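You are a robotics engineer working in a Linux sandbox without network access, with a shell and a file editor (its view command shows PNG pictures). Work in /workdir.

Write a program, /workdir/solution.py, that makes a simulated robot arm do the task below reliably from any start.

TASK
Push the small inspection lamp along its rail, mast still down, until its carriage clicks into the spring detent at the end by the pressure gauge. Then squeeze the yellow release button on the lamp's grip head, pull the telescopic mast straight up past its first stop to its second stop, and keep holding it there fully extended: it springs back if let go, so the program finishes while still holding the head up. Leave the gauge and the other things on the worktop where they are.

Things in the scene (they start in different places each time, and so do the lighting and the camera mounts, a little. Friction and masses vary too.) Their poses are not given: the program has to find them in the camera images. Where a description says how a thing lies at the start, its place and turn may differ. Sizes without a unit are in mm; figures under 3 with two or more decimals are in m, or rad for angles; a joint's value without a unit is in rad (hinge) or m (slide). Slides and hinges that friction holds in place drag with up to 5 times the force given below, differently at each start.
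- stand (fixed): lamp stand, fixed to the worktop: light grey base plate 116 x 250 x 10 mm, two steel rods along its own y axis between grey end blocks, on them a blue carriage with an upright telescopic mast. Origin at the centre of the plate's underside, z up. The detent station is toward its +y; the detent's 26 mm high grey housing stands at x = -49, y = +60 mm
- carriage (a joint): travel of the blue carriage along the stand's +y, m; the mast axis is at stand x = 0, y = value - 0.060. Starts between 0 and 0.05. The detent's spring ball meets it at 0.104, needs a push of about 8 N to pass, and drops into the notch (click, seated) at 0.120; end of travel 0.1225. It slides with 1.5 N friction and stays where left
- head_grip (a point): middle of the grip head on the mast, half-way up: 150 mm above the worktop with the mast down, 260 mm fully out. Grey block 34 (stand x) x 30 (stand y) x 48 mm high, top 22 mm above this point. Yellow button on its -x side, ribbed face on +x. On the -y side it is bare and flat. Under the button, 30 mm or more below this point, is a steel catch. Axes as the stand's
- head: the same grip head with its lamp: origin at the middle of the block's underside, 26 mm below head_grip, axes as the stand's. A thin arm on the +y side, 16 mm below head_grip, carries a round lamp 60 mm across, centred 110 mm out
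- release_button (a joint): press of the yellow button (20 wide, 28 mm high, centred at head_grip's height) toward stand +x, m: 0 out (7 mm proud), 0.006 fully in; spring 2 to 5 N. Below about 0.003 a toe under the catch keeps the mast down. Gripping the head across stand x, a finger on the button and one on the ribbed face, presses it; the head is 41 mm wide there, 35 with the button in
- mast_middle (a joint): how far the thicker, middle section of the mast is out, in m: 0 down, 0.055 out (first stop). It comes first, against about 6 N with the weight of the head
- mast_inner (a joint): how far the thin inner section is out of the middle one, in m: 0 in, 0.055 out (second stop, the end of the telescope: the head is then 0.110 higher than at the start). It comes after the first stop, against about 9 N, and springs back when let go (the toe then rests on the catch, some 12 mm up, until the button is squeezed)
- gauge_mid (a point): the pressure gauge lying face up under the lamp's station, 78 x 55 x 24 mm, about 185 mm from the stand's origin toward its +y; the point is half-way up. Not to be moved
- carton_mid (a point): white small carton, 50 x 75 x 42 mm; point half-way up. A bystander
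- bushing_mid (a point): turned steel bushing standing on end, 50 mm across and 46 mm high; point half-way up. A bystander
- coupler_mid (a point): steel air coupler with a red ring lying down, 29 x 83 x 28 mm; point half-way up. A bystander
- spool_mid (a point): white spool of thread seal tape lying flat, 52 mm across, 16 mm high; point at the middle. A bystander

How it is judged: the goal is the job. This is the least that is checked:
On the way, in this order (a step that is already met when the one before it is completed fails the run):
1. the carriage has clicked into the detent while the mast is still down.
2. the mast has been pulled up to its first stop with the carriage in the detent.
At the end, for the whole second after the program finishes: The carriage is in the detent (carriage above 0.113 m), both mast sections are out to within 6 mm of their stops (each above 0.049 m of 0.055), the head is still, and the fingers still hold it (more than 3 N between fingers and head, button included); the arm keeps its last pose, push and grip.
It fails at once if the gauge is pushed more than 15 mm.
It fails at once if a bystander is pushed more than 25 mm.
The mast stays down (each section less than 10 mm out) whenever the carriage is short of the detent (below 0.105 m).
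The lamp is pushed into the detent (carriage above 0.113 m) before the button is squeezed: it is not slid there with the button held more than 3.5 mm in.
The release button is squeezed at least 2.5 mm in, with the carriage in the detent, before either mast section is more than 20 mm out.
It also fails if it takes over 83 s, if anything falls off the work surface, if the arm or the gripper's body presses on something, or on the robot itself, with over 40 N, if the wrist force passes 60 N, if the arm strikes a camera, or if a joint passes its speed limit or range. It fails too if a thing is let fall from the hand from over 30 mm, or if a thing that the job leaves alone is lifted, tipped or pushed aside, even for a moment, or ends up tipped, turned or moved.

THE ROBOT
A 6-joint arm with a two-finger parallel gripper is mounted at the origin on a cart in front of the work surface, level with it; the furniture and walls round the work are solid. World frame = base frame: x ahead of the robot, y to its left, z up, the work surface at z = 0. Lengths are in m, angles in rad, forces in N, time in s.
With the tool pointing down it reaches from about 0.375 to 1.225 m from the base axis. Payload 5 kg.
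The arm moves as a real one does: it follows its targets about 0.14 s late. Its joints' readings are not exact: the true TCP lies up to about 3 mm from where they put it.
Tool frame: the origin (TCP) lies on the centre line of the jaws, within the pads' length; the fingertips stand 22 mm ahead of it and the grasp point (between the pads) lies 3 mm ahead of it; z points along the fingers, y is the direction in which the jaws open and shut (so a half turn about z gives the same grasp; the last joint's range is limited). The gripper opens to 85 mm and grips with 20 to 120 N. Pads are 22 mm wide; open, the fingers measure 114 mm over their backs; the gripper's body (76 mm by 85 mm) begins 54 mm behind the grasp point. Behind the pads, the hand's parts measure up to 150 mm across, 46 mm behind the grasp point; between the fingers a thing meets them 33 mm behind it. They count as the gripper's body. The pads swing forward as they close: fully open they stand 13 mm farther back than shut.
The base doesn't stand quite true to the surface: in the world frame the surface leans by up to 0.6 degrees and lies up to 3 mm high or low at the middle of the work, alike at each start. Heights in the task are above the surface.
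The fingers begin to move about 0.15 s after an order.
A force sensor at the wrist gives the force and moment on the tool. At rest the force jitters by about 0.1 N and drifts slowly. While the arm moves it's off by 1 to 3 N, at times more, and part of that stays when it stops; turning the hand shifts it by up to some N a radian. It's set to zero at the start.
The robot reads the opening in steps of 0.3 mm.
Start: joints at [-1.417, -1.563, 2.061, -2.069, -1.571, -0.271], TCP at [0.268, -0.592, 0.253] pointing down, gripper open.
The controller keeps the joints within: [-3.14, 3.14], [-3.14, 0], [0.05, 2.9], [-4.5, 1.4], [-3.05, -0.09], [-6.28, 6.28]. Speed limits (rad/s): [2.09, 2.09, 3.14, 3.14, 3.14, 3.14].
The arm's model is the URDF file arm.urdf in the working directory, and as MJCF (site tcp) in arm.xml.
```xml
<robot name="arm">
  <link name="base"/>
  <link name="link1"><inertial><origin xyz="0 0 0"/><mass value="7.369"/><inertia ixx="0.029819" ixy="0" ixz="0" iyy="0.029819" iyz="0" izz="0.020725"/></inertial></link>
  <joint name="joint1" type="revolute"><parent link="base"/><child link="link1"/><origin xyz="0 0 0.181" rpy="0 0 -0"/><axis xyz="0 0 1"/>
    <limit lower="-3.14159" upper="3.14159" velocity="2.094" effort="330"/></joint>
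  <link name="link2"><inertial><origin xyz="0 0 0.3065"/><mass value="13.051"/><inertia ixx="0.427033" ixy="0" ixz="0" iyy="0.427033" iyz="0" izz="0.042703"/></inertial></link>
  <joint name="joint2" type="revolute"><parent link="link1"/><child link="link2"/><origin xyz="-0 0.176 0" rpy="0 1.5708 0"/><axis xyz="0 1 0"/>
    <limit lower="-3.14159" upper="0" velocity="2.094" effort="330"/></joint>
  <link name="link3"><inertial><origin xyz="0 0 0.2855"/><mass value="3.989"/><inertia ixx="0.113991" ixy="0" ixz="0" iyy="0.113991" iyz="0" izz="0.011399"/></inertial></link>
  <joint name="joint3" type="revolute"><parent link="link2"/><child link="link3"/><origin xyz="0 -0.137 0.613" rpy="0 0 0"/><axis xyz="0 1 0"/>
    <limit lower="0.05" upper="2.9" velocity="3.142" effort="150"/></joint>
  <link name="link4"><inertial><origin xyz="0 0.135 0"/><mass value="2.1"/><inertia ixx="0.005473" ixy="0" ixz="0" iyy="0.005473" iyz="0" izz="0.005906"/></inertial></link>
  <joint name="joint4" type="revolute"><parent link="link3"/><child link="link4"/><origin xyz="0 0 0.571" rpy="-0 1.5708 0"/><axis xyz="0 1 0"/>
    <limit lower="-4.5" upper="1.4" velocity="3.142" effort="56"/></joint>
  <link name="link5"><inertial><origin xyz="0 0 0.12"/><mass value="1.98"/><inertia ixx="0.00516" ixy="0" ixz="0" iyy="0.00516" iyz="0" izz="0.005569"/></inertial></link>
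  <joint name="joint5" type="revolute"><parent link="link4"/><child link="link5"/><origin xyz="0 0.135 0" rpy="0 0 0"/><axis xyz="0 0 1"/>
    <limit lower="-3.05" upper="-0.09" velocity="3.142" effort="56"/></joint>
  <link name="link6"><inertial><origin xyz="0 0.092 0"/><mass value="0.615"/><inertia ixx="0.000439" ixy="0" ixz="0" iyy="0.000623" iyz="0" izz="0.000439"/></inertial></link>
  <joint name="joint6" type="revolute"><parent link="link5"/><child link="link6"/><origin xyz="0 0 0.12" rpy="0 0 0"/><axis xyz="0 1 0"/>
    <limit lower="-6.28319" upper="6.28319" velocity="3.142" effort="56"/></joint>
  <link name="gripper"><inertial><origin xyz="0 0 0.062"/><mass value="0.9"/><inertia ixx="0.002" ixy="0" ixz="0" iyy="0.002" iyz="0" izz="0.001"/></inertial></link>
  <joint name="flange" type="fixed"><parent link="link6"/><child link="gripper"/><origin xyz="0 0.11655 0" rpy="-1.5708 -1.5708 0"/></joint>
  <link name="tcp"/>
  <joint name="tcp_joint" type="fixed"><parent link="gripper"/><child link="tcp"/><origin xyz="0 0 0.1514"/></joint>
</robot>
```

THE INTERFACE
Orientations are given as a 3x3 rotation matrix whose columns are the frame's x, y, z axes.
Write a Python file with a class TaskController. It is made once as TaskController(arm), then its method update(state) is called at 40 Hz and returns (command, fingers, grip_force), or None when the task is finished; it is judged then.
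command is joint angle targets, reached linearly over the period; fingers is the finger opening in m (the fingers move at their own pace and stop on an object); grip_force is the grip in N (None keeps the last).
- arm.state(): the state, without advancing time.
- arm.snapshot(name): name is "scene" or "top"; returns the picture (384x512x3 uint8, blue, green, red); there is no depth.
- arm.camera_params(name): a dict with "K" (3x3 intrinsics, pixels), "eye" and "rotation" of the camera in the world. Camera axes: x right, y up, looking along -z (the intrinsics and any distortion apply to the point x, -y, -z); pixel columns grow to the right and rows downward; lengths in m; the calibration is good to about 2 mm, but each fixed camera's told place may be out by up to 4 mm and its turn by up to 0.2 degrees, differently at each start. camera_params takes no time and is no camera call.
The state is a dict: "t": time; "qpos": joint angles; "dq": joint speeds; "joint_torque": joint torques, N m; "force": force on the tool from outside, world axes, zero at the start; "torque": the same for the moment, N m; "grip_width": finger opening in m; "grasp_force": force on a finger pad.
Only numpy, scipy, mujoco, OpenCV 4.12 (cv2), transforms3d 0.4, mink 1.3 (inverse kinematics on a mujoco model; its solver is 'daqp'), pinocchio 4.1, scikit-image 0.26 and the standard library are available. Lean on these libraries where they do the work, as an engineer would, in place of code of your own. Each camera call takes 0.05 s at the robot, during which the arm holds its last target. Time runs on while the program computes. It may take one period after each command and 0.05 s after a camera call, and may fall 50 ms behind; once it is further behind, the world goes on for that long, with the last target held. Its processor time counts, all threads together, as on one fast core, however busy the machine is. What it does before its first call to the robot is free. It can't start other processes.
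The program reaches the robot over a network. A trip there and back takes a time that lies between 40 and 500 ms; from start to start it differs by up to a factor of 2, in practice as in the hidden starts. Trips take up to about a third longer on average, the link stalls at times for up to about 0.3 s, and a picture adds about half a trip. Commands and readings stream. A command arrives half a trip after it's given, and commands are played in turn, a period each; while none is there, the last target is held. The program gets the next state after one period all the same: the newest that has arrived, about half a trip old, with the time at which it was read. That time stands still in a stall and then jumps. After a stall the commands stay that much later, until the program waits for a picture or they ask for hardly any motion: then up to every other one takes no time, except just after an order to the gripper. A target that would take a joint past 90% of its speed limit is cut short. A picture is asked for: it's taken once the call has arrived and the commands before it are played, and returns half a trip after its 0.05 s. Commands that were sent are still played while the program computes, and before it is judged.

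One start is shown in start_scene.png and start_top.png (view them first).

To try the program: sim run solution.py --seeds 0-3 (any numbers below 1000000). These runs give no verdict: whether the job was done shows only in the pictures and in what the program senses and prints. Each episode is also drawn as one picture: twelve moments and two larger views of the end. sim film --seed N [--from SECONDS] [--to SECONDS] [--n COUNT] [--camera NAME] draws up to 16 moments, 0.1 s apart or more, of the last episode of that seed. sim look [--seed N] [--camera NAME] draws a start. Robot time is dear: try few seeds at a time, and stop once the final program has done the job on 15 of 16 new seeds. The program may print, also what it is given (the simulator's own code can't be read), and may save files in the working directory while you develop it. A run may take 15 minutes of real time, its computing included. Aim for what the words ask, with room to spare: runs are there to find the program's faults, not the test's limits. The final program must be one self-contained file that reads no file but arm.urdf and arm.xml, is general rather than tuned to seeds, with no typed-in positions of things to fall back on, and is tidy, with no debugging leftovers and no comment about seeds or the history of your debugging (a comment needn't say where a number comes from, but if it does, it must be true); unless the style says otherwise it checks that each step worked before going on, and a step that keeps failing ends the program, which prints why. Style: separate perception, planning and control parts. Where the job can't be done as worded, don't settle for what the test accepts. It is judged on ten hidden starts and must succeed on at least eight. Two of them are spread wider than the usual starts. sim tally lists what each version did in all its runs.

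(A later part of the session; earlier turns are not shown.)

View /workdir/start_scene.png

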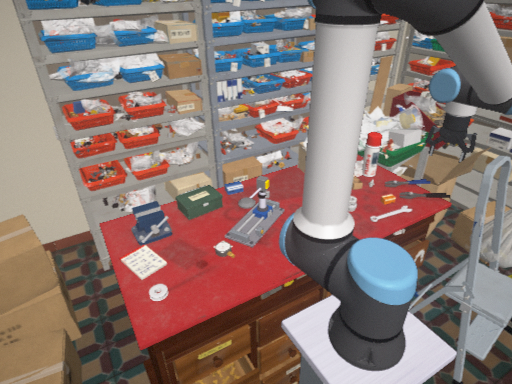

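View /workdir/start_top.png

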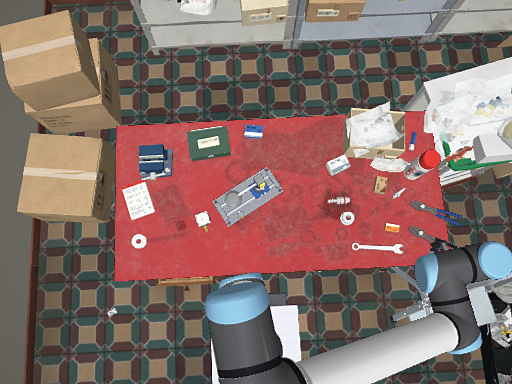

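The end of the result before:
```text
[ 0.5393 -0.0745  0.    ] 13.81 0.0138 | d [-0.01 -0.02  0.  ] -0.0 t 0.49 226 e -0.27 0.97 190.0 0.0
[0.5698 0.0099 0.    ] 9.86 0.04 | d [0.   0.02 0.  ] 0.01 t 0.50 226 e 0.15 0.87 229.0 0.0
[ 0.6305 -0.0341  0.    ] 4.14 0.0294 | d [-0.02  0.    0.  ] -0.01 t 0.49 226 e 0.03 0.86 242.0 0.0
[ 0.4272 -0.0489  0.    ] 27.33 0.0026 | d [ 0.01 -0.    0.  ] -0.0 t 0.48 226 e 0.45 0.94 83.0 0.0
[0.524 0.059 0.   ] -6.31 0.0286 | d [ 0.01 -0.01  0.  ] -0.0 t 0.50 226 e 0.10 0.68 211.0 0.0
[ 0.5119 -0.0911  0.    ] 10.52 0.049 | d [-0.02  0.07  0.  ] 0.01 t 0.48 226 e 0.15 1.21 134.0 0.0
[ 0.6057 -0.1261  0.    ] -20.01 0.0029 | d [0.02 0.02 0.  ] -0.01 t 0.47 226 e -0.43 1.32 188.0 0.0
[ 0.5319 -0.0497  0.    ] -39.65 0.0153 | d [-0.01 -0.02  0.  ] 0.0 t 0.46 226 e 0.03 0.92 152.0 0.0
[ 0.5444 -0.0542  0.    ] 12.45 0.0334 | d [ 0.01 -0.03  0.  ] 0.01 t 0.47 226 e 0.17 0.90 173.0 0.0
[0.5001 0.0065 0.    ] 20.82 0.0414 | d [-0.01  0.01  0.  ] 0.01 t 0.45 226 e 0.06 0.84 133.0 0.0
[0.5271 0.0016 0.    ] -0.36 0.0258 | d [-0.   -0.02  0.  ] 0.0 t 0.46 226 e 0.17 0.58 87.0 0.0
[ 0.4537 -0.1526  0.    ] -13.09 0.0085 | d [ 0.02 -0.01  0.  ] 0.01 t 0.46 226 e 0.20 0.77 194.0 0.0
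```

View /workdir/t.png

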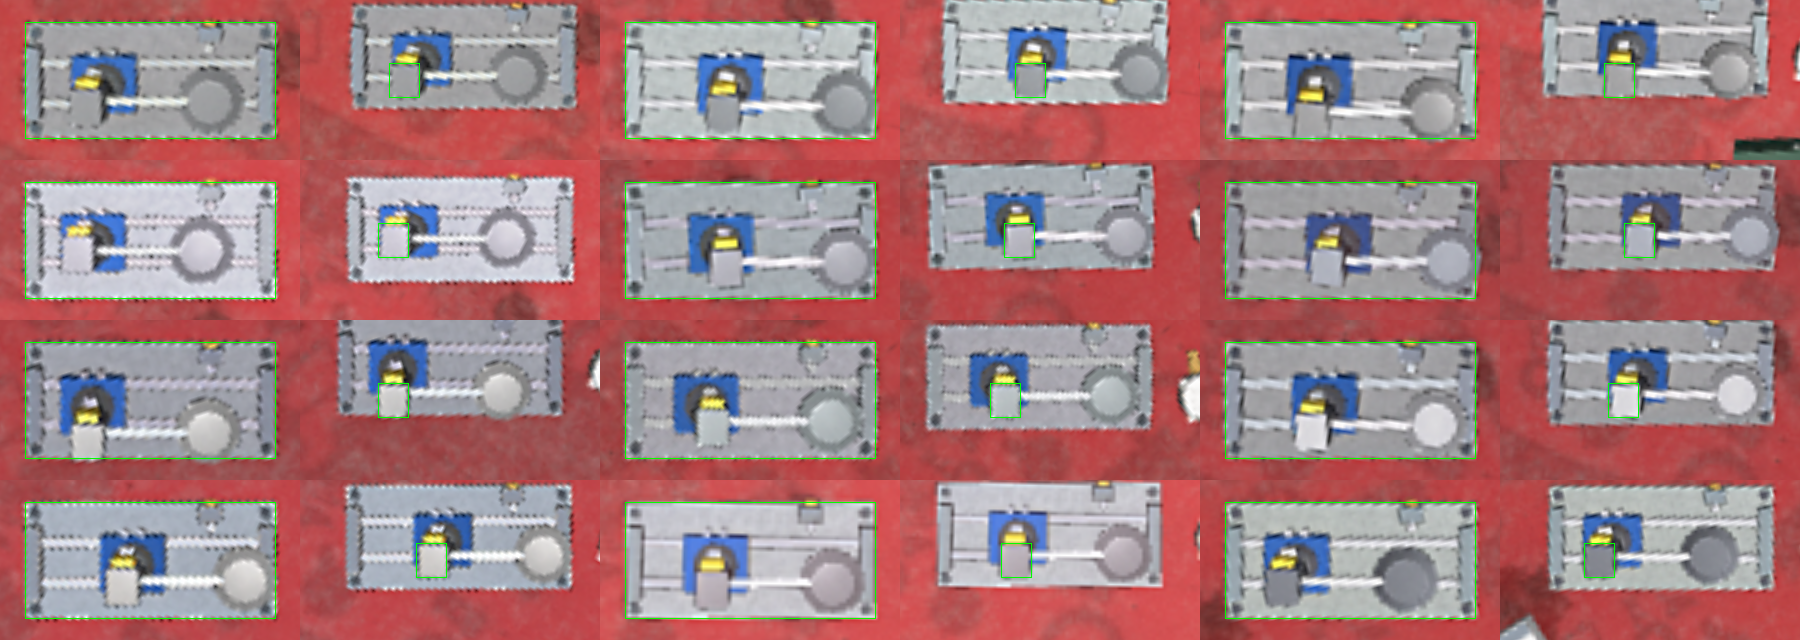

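```bash
cd /workdir; cat > p_plan.py <<'E'


# ------------------------------------------------------------------ planning

class Kinematics:
    """Forward and inverse kinematics of the TCP."""

    def __init__(self):
        model = mujoco.MjModel.from_xml_path("arm.xml")
        self.measured = mink.Configuration(model)
        self.solved = mink.Configuration(model)
        self.task = mink.FrameTask("tcp", "site", position_cost=1.0, orientation_cost=0.5)
        self.limits = [mink.ConfigurationLimit(model)]

    def forward(self, q):
        self.measured.update(np.asarray(q))
        pose = self.measured.get_transform_frame_to_world("tcp", "site")
        return pose.translation(), pose.rotation().as_matrix()

    def inverse(self, position, rotation, q):
        self.solved.update(np.asarray(q))
        self.task.set_target(mink.SE3.from_rotation_and_translation(mink.SO3.from_matrix(rotation), position))
        for _ in range(8):
            if np.linalg.norm(self.task.compute_error(self.solved)) < 2e-6:
                return self.solved.q
            step = mink.solve_ik(self.solved, [self.task], 1.0, "daqp", damping=1e-8, limits=self.limits)
            self.solved.integrate_inplace(step, 1.0)
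        raise StepFailed(f"the tool cannot reach {position.round(3)}")


def hand_rotation(stand, present):
    """Fingers down and jaws across the stand's x: the nearer of the two ways to do that."""
    jaws = stand.axes[:, 0]
    options = [np.column_stack([np.cross(y, -Z), y, -Z]) for y in (jaws, -jaws)]
    return max(options, key=lambda option: np.trace(option.T @ present))


def smooth_steps(duration):
    """Shares of a minimum-jerk move, one per period."""
    count = max(2, int(np.ceil(duration / PERIOD)))
    s = np.arange(1, count + 1) / count
    return s ** 3 * (10 - 15 * s + 6 * s ** 2)


def straight_path(start, goal, speed):
    """Points along a straight line, at `speed` on average, with a soft start and stop."""
    duration = np.linalg.norm(goal - start) / speed + 0.3
    return [start + s * (goal - start) for s in smooth_steps(duration)]


def turning_path(start, goal, count):
    """Rotations that go with a straight path of `count` points."""
    turn = Rotation.from_matrix(goal @ start.T).as_rotvec()
    shares = smooth_steps((count - 0.5) * PERIOD)
    return Rotation.from_rotvec(shares[:, None] * turn).as_matrix() @ start
E
cat > p_exp.py <<'E'

import pickle,time
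class TaskController:
    def __init__(s,arm):
        s.arm=arm; s.kin=Kinematics(); s.gen=s.job(); s.log=[]; s.ph='start'; s.stand=None; s.zero=np.zeros(3)
        s.fingers=OPEN; s.grip=20
    def update(s,st):
        s.st=st; s.p,s.Rm=s.kin.forward(st['qpos'])
        try: next(s.gen)
        except StopIteration:
            pickle.dump((s.log,s.stand),open('data/e_%d.pkl'%time.time_ns(),'wb')); return None
        if s.stand: s.log.append((s.ph,st['t'],s.stand.to_local(s.t),s.stand.to_local(s.p),s.f(),st['grip_width'],st['grasp_force']))
        return s.q,s.fingers,s.grip
    def f(s): return (s.st['force']-s.zero)@s.stand.axes
    def go(s,p,R=None):
        s.t=p
        if R is not None: s.R=R
        s.q=s.kin.inverse(p,s.R,s.q)
    def move(s,l,v):
        for p in straight_path(s.t,s.stand.to_world(l),v): s.go(p); yield
    def wait(s,T):
        for _ in range(int(T*40)): yield
    def feel(s,d,v,dist,th):
        for _ in range(int(dist/v*40)):
            if -s.f()@d>th: return
            s.go(s.t+s.stand.axes@d*v/40); yield
    def job(s):
        s.q=s.st['qpos'].copy(); s.t,s.R=s.p,s.Rm
        s.stand=S=locate_stand(s.arm.snapshot('top'),s.arm.camera_params('top')); print(S)
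        s.fingers=0.0
        for p in straight_path(s.t,s.t+Z*0.08,0.2): s.go(p); yield
        y0=S.carriage-0.06-0.026-0.025
        P=straight_path(s.t,S.to_world([0,y0,0.30]),0.25)
        for p,R in zip(P,turning_path(s.R,hand_rotation(S,s.R),len(P))): s.go(p,R); yield
        yield from s.move([0,y0,0.172],0.12); yield from s.wait(1); s.zero=s.st['force']; print(s.zero)
        s.ph='push'
        yield from s.move([0,0.092-0.086,0.172],0.025)
        yield from s.feel(Y,0.002,0.045,20); yield from s.wait(1.2)
        ye=S.to_local(s.p)[1]; print('ye',ye-(0.0625-0.026))
        s.ph='back'
        yield from s.move([0,ye-0.012,0.172],0.03)
        yield from s.move([0,ye-0.012,0.22],0.1); s.fingers=OPEN
        yield from s.move([0,ye+0.025,0.22],0.1); yield from s.wait(0.5)
        yield from s.move([0,ye+0.025,0.153],0.06)
        s.fingers=0.07
        yield from s.wait(1.2); s.zero=s.st['force']; print(s.zero)
        s.ph='side'
        yield from s.move([-0.006,ye+0.025,0.153],0.02)
        yield from s.feel(-X,0.003,0.03,3); yield from s.wait(1.)
        x=S.to_local(s.p)[0]+s.st['grip_width']/2-0.0175; print('x',x)
        s.ph='close'
        yield from s.move([x,ye+0.025,0.153],0.03)
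        s.fingers=0.02; s.grip=40; yield from s.wait(2)
        s.ph='pull'
        for p in straight_path(s.t,s.t+Z*0.102,0.025):
            s.go(p); yield
            if np.linalg.norm(s.f())>40: return
        yield from s.feel(Z,0.002,0.016,20); yield from s.wait(1.2)
E
cat p_head.py p_plan.py p_exp.py > exp.py; sim run exp.py --seeds 0-1; python -c "import matplotlib; print(matplotlib.__version__)"
```

```text
seed 0: ran (49.06 s, 0.47 s of it while the program computed)
  peaks (forces smoothed over 0.04 s; joint_speed as a share of its limit): {'wrist_N': 32.89, 'joint_speed': 0.36}
  printed:
    Stand(origin=array([0.56979664, 0.00986389, 0.        ]), yaw=np.float64(0.17200745013118893), carriage=0.039955527019819914)
    [ 0.16279907  0.10383756 -0.18527928]
    ye -0.011834770942381442
    [ 0.17902339 -0.05645139  0.29403686]
    x -0.004610463257876906
seed 1: ran (44.53 s, 0.48 s of it while the program computed)
  peaks (forces smoothed over 0.04 s; joint_speed as a share of its limit): {'wrist_N': 33.15, 'joint_speed': 0.33}
  printed:
    Stand(origin=array([ 0.53925736, -0.07451888,  0.        ]), yaw=np.float64(0.24106188339061652), carriage=0.013752900382794869)
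    [-0.18423902  0.16498842  0.27418596]
    ye -0.018494565593648957
    [0.16121945 0.3240733  0.24045206]
    x 0.0005907847798108379
seed 0 drawn, picture: /workdir/pics/film_14_0.png
seed 1 drawn, picture: /workdir/pics/film_14_1.png
2 run
Traceback (most recent call last):
  File "<string>", line 1, in <module>
    import matplotlib; print(matplotlib.__version__)
    ^^^^^^^^^^^^^^^^^
ModuleNotFoundError: No module named 'matplotlib'
```

```bash
cd /workdir; cat > plot.py <<'E'
import pickle,glob,sys,cv2,numpy as np
class Stand: pass
class U(pickle.Unpickler):
    def find_class(s,m,n): return Stand if n=='Stand' else super().find_class(m,n)
def panel(x,ys,title,W=640,H=300):
    im=np.full((H,W,3),255,np.uint8)
    if len(x)<2: return im
    lo,hi=min(y.min() for y in ys)-.5,max(y.max() for y in ys)+.5; a,b=x.min(),x.max()+1e-6
    fx=lambda v:(40+(v-a)/(b-a)*(W-50)); fy=lambda v:(H-20-(v-lo)/(hi-lo)*(H-40))
    def ticks(a,b):
        st=[s for s in(.1,.2,.5,1,2,5,10,20,50,100) if (b-a)/s<13][0]; return np.arange(np.ceil(a/st)*st,b,st)
    for v in ticks(a,b): cv2.line(im,(int(fx(v)),20),(int(fx(v)),H-20),(225,)*3); cv2.putText(im,'%g'%round(v,1),(int(fx(v))-8,H-5),0,.4,(0,0,0))
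    for v in ticks(lo,hi): cv2.line(im,(40,int(fy(v))),(W,int(fy(v))),(225,)*3); cv2.putText(im,'%g'%round(v,1),(2,int(fy(v))+4),0,.4,(0,0,0))
    for y,c in zip(ys,[(0,0,255),(0,160,0),(255,0,0),(0,0,0),(255,0,255)]): cv2.polylines(im,[np.c_[fx(x),fy(y)].astype(np.int32)],False,c,1,cv2.LINE_AA)
    cv2.putText(im,title,(45,14),0,.5,(0,0,0)); return im
def load(f):
    L,S=U(open(f,'rb')).load(); return [np.array(c) for c in zip(*L)]
if __name__=='__main__':
  rows=[]
  for f in sorted(glob.glob('data/e_*'))[-int(sys.argv[1]):]:
    ph,t,c,p,F,w,g=load(f)
    m=ph=='push'; a=panel(p[m,1]*1e3,list(F[m].T),'push F vs y')
    m=(ph=='side')|(ph=='close'); b=panel(t[m],list(F[m].T)+[p[m,0]*1e3,w[m]*200],'side F, x, w/5 vs t')
    m=ph=='pull'; d=panel(p[m,2]*1e3,list(F[m].T),'pull F vs z')
    rows.append(cv2.hconcat([a,b,d]))
    m=ph=='push'; a=panel(t[m],list(F[m].T)+[(c-p)[m,1]*1e3],'push F, lag vs t')
    m=(ph=='side')|(ph=='close'); b=panel(t[m],[g[m],w[m]*1e3],'grasp force, w')
    m=ph=='pull'; d=panel(t[m],list(F[m].T)+[(c-p)[m,2]*1e3],'pull F, lag vs t')
    rows.append(cv2.hconcat([a,b,d]))
  cv2.imwrite('t.png',cv2.vconcat(rows))
E
python plot.py 2
```

View /workdir/t.png

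View /workdir/pics/film_14_0.png

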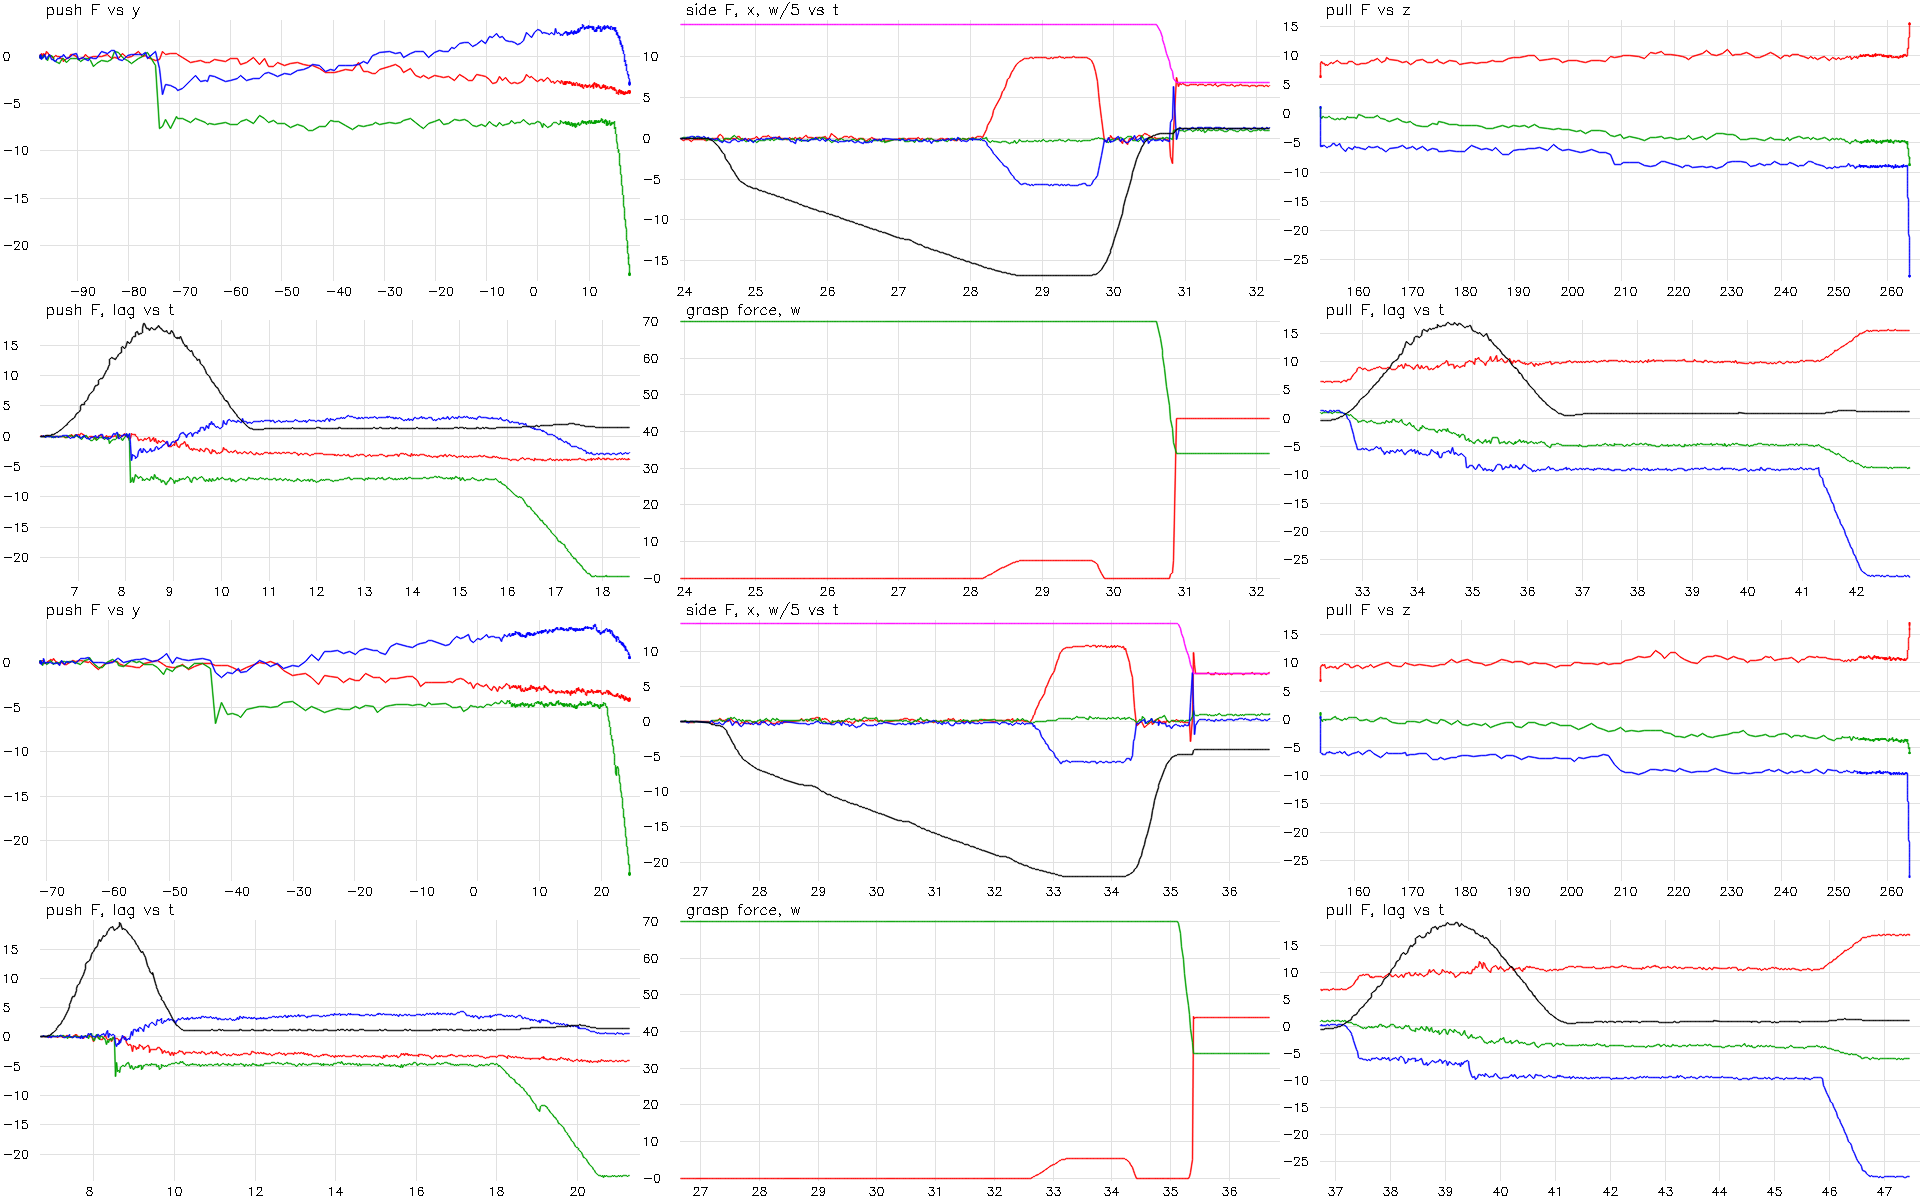

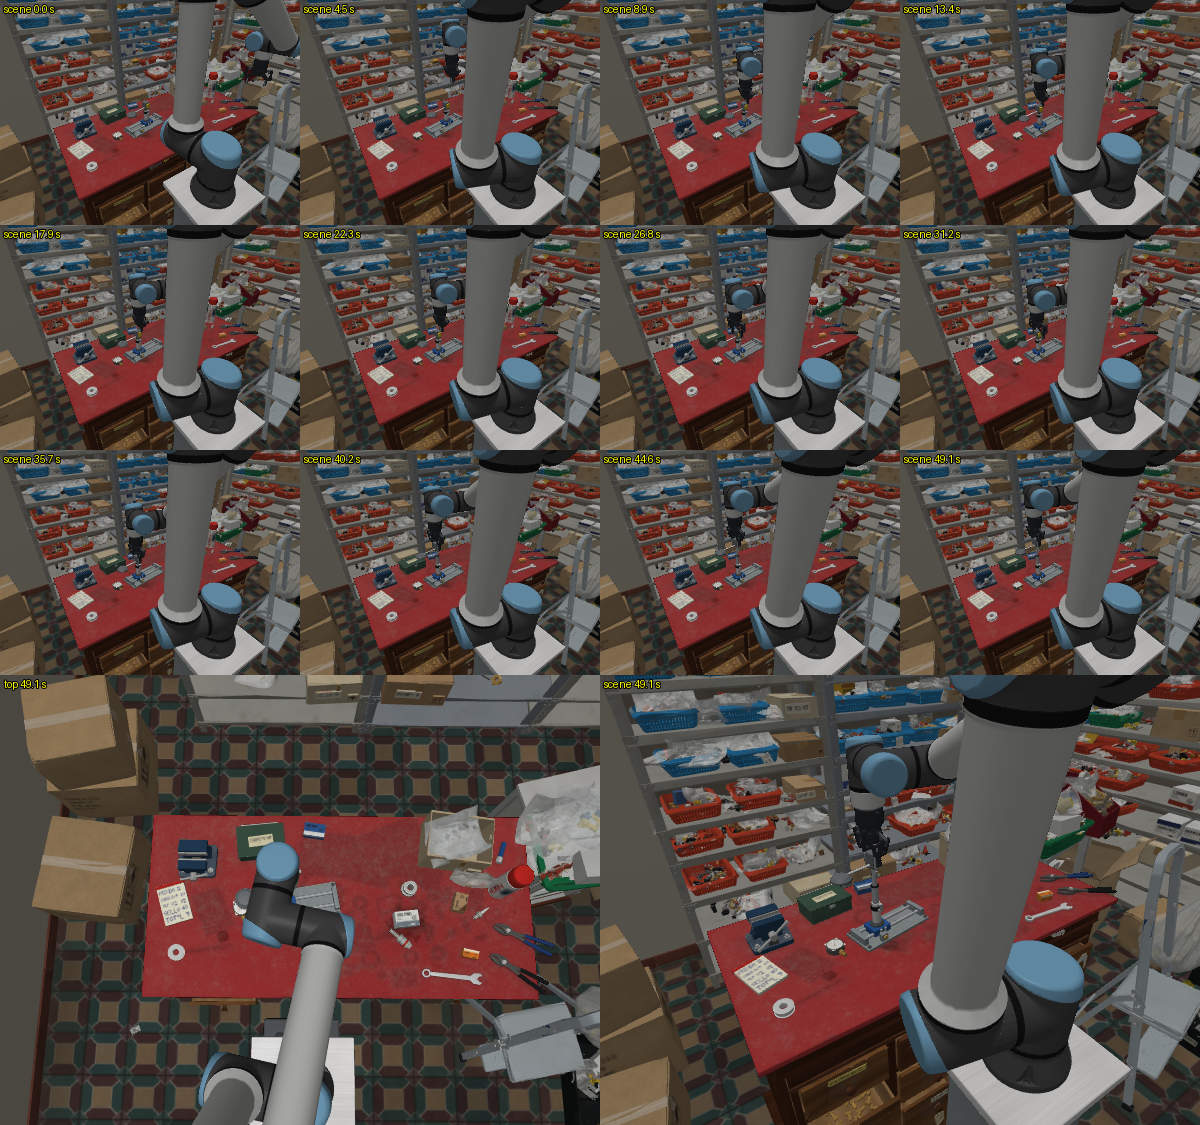

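```bash
cd /workdir; python - <<'E'
s=open('p_exp.py').read()
s=s.replace("s.feel(Y,0.002,0.045,20); yield from s.wait(1.2)","s.feel(Y,0.003,0.045,36); yield from s.wait(0.8)")
s=s.replace("        s.ph='back'\n        yield from s.move([0,ye-0.012,0.172],0.03)\n","        yield from s.move([0,ye-0.012,0.172],0.01); yield from s.wait(0.5); return\n")
open('p_exp.py','w').write(s)
E
cat p_head.py p_plan.py p_exp.py > exp.py; sim run exp.py --seeds 0-2; cat > plot2.py <<'E'
from plot import *
rows=[]
for f in sorted(glob.glob('data/e_*'))[-int(sys.argv[1]):]:
    ph,t,c,p,F,w,g=load(f)
    m=(ph=='push')&(p[:,1]>0.005); rows.append(cv2.hconcat([panel(p[m,1]*1e3,list(F[m].T),'F vs y',900,400),panel(t[m],list(F[m].T)+[(c-p)[m,1]*1e3],'F vs t',900,400)]))
cv2.imwrite('t.png',cv2.vconcat(rows))
E
python plot2.py 3
```

View /workdir/t.png

```text
seed 0: ran (27.98 s, 0.47 s of it while the program computed)
  peaks (forces smoothed over 0.04 s; joint_speed as a share of its limit): {'wrist_N': 43.38, 'joint_speed': 0.36}
  printed:
    Stand(origin=array([0.56979664, 0.00986389, 0.        ]), yaw=np.float64(0.17200745013118893), carriage=0.039955527019819914)
    [ 0.16279907  0.10383756 -0.18527928]
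    ye 0.006815677615065824
seed 1: ran (20.86 s, 0.48 s of it while the program computed)
  peaks (forces smoothed over 0.04 s; joint_speed as a share of its limit): {'wrist_N': 37.68, 'joint_speed': 0.33}
  printed:
    Stand(origin=array([ 0.53925736, -0.07451888,  0.        ]), yaw=np.float64(0.24106188339061652), carriage=0.013752900382794869)
    [-0.18423902  0.16498842  0.27418596]
    ye -0.012951750912097566
seed 2: ran (28.06 s, 0.44 s of it while the program computed)
  peaks (forces smoothed over 0.04 s; joint_speed as a share of its limit): {'wrist_N': 44.63, 'joint_speed': 0.34}
  printed:
    Stand(origin=array([ 0.63045272, -0.03406015,  0.        ]), yaw=np.float64(0.07222100870307525), carriage=0.029375581236886387)
    [-0.00921714 -0.30696013  0.00667239]
    ye 0.005352218712376532
seed 0 drawn, picture: /workdir/pics/film_17_0.png
seed 1 drawn, picture: /workdir/pics/film_17_1.png
seed 2 drawn, picture: /workdir/pics/film_17_2.png
3 run
```

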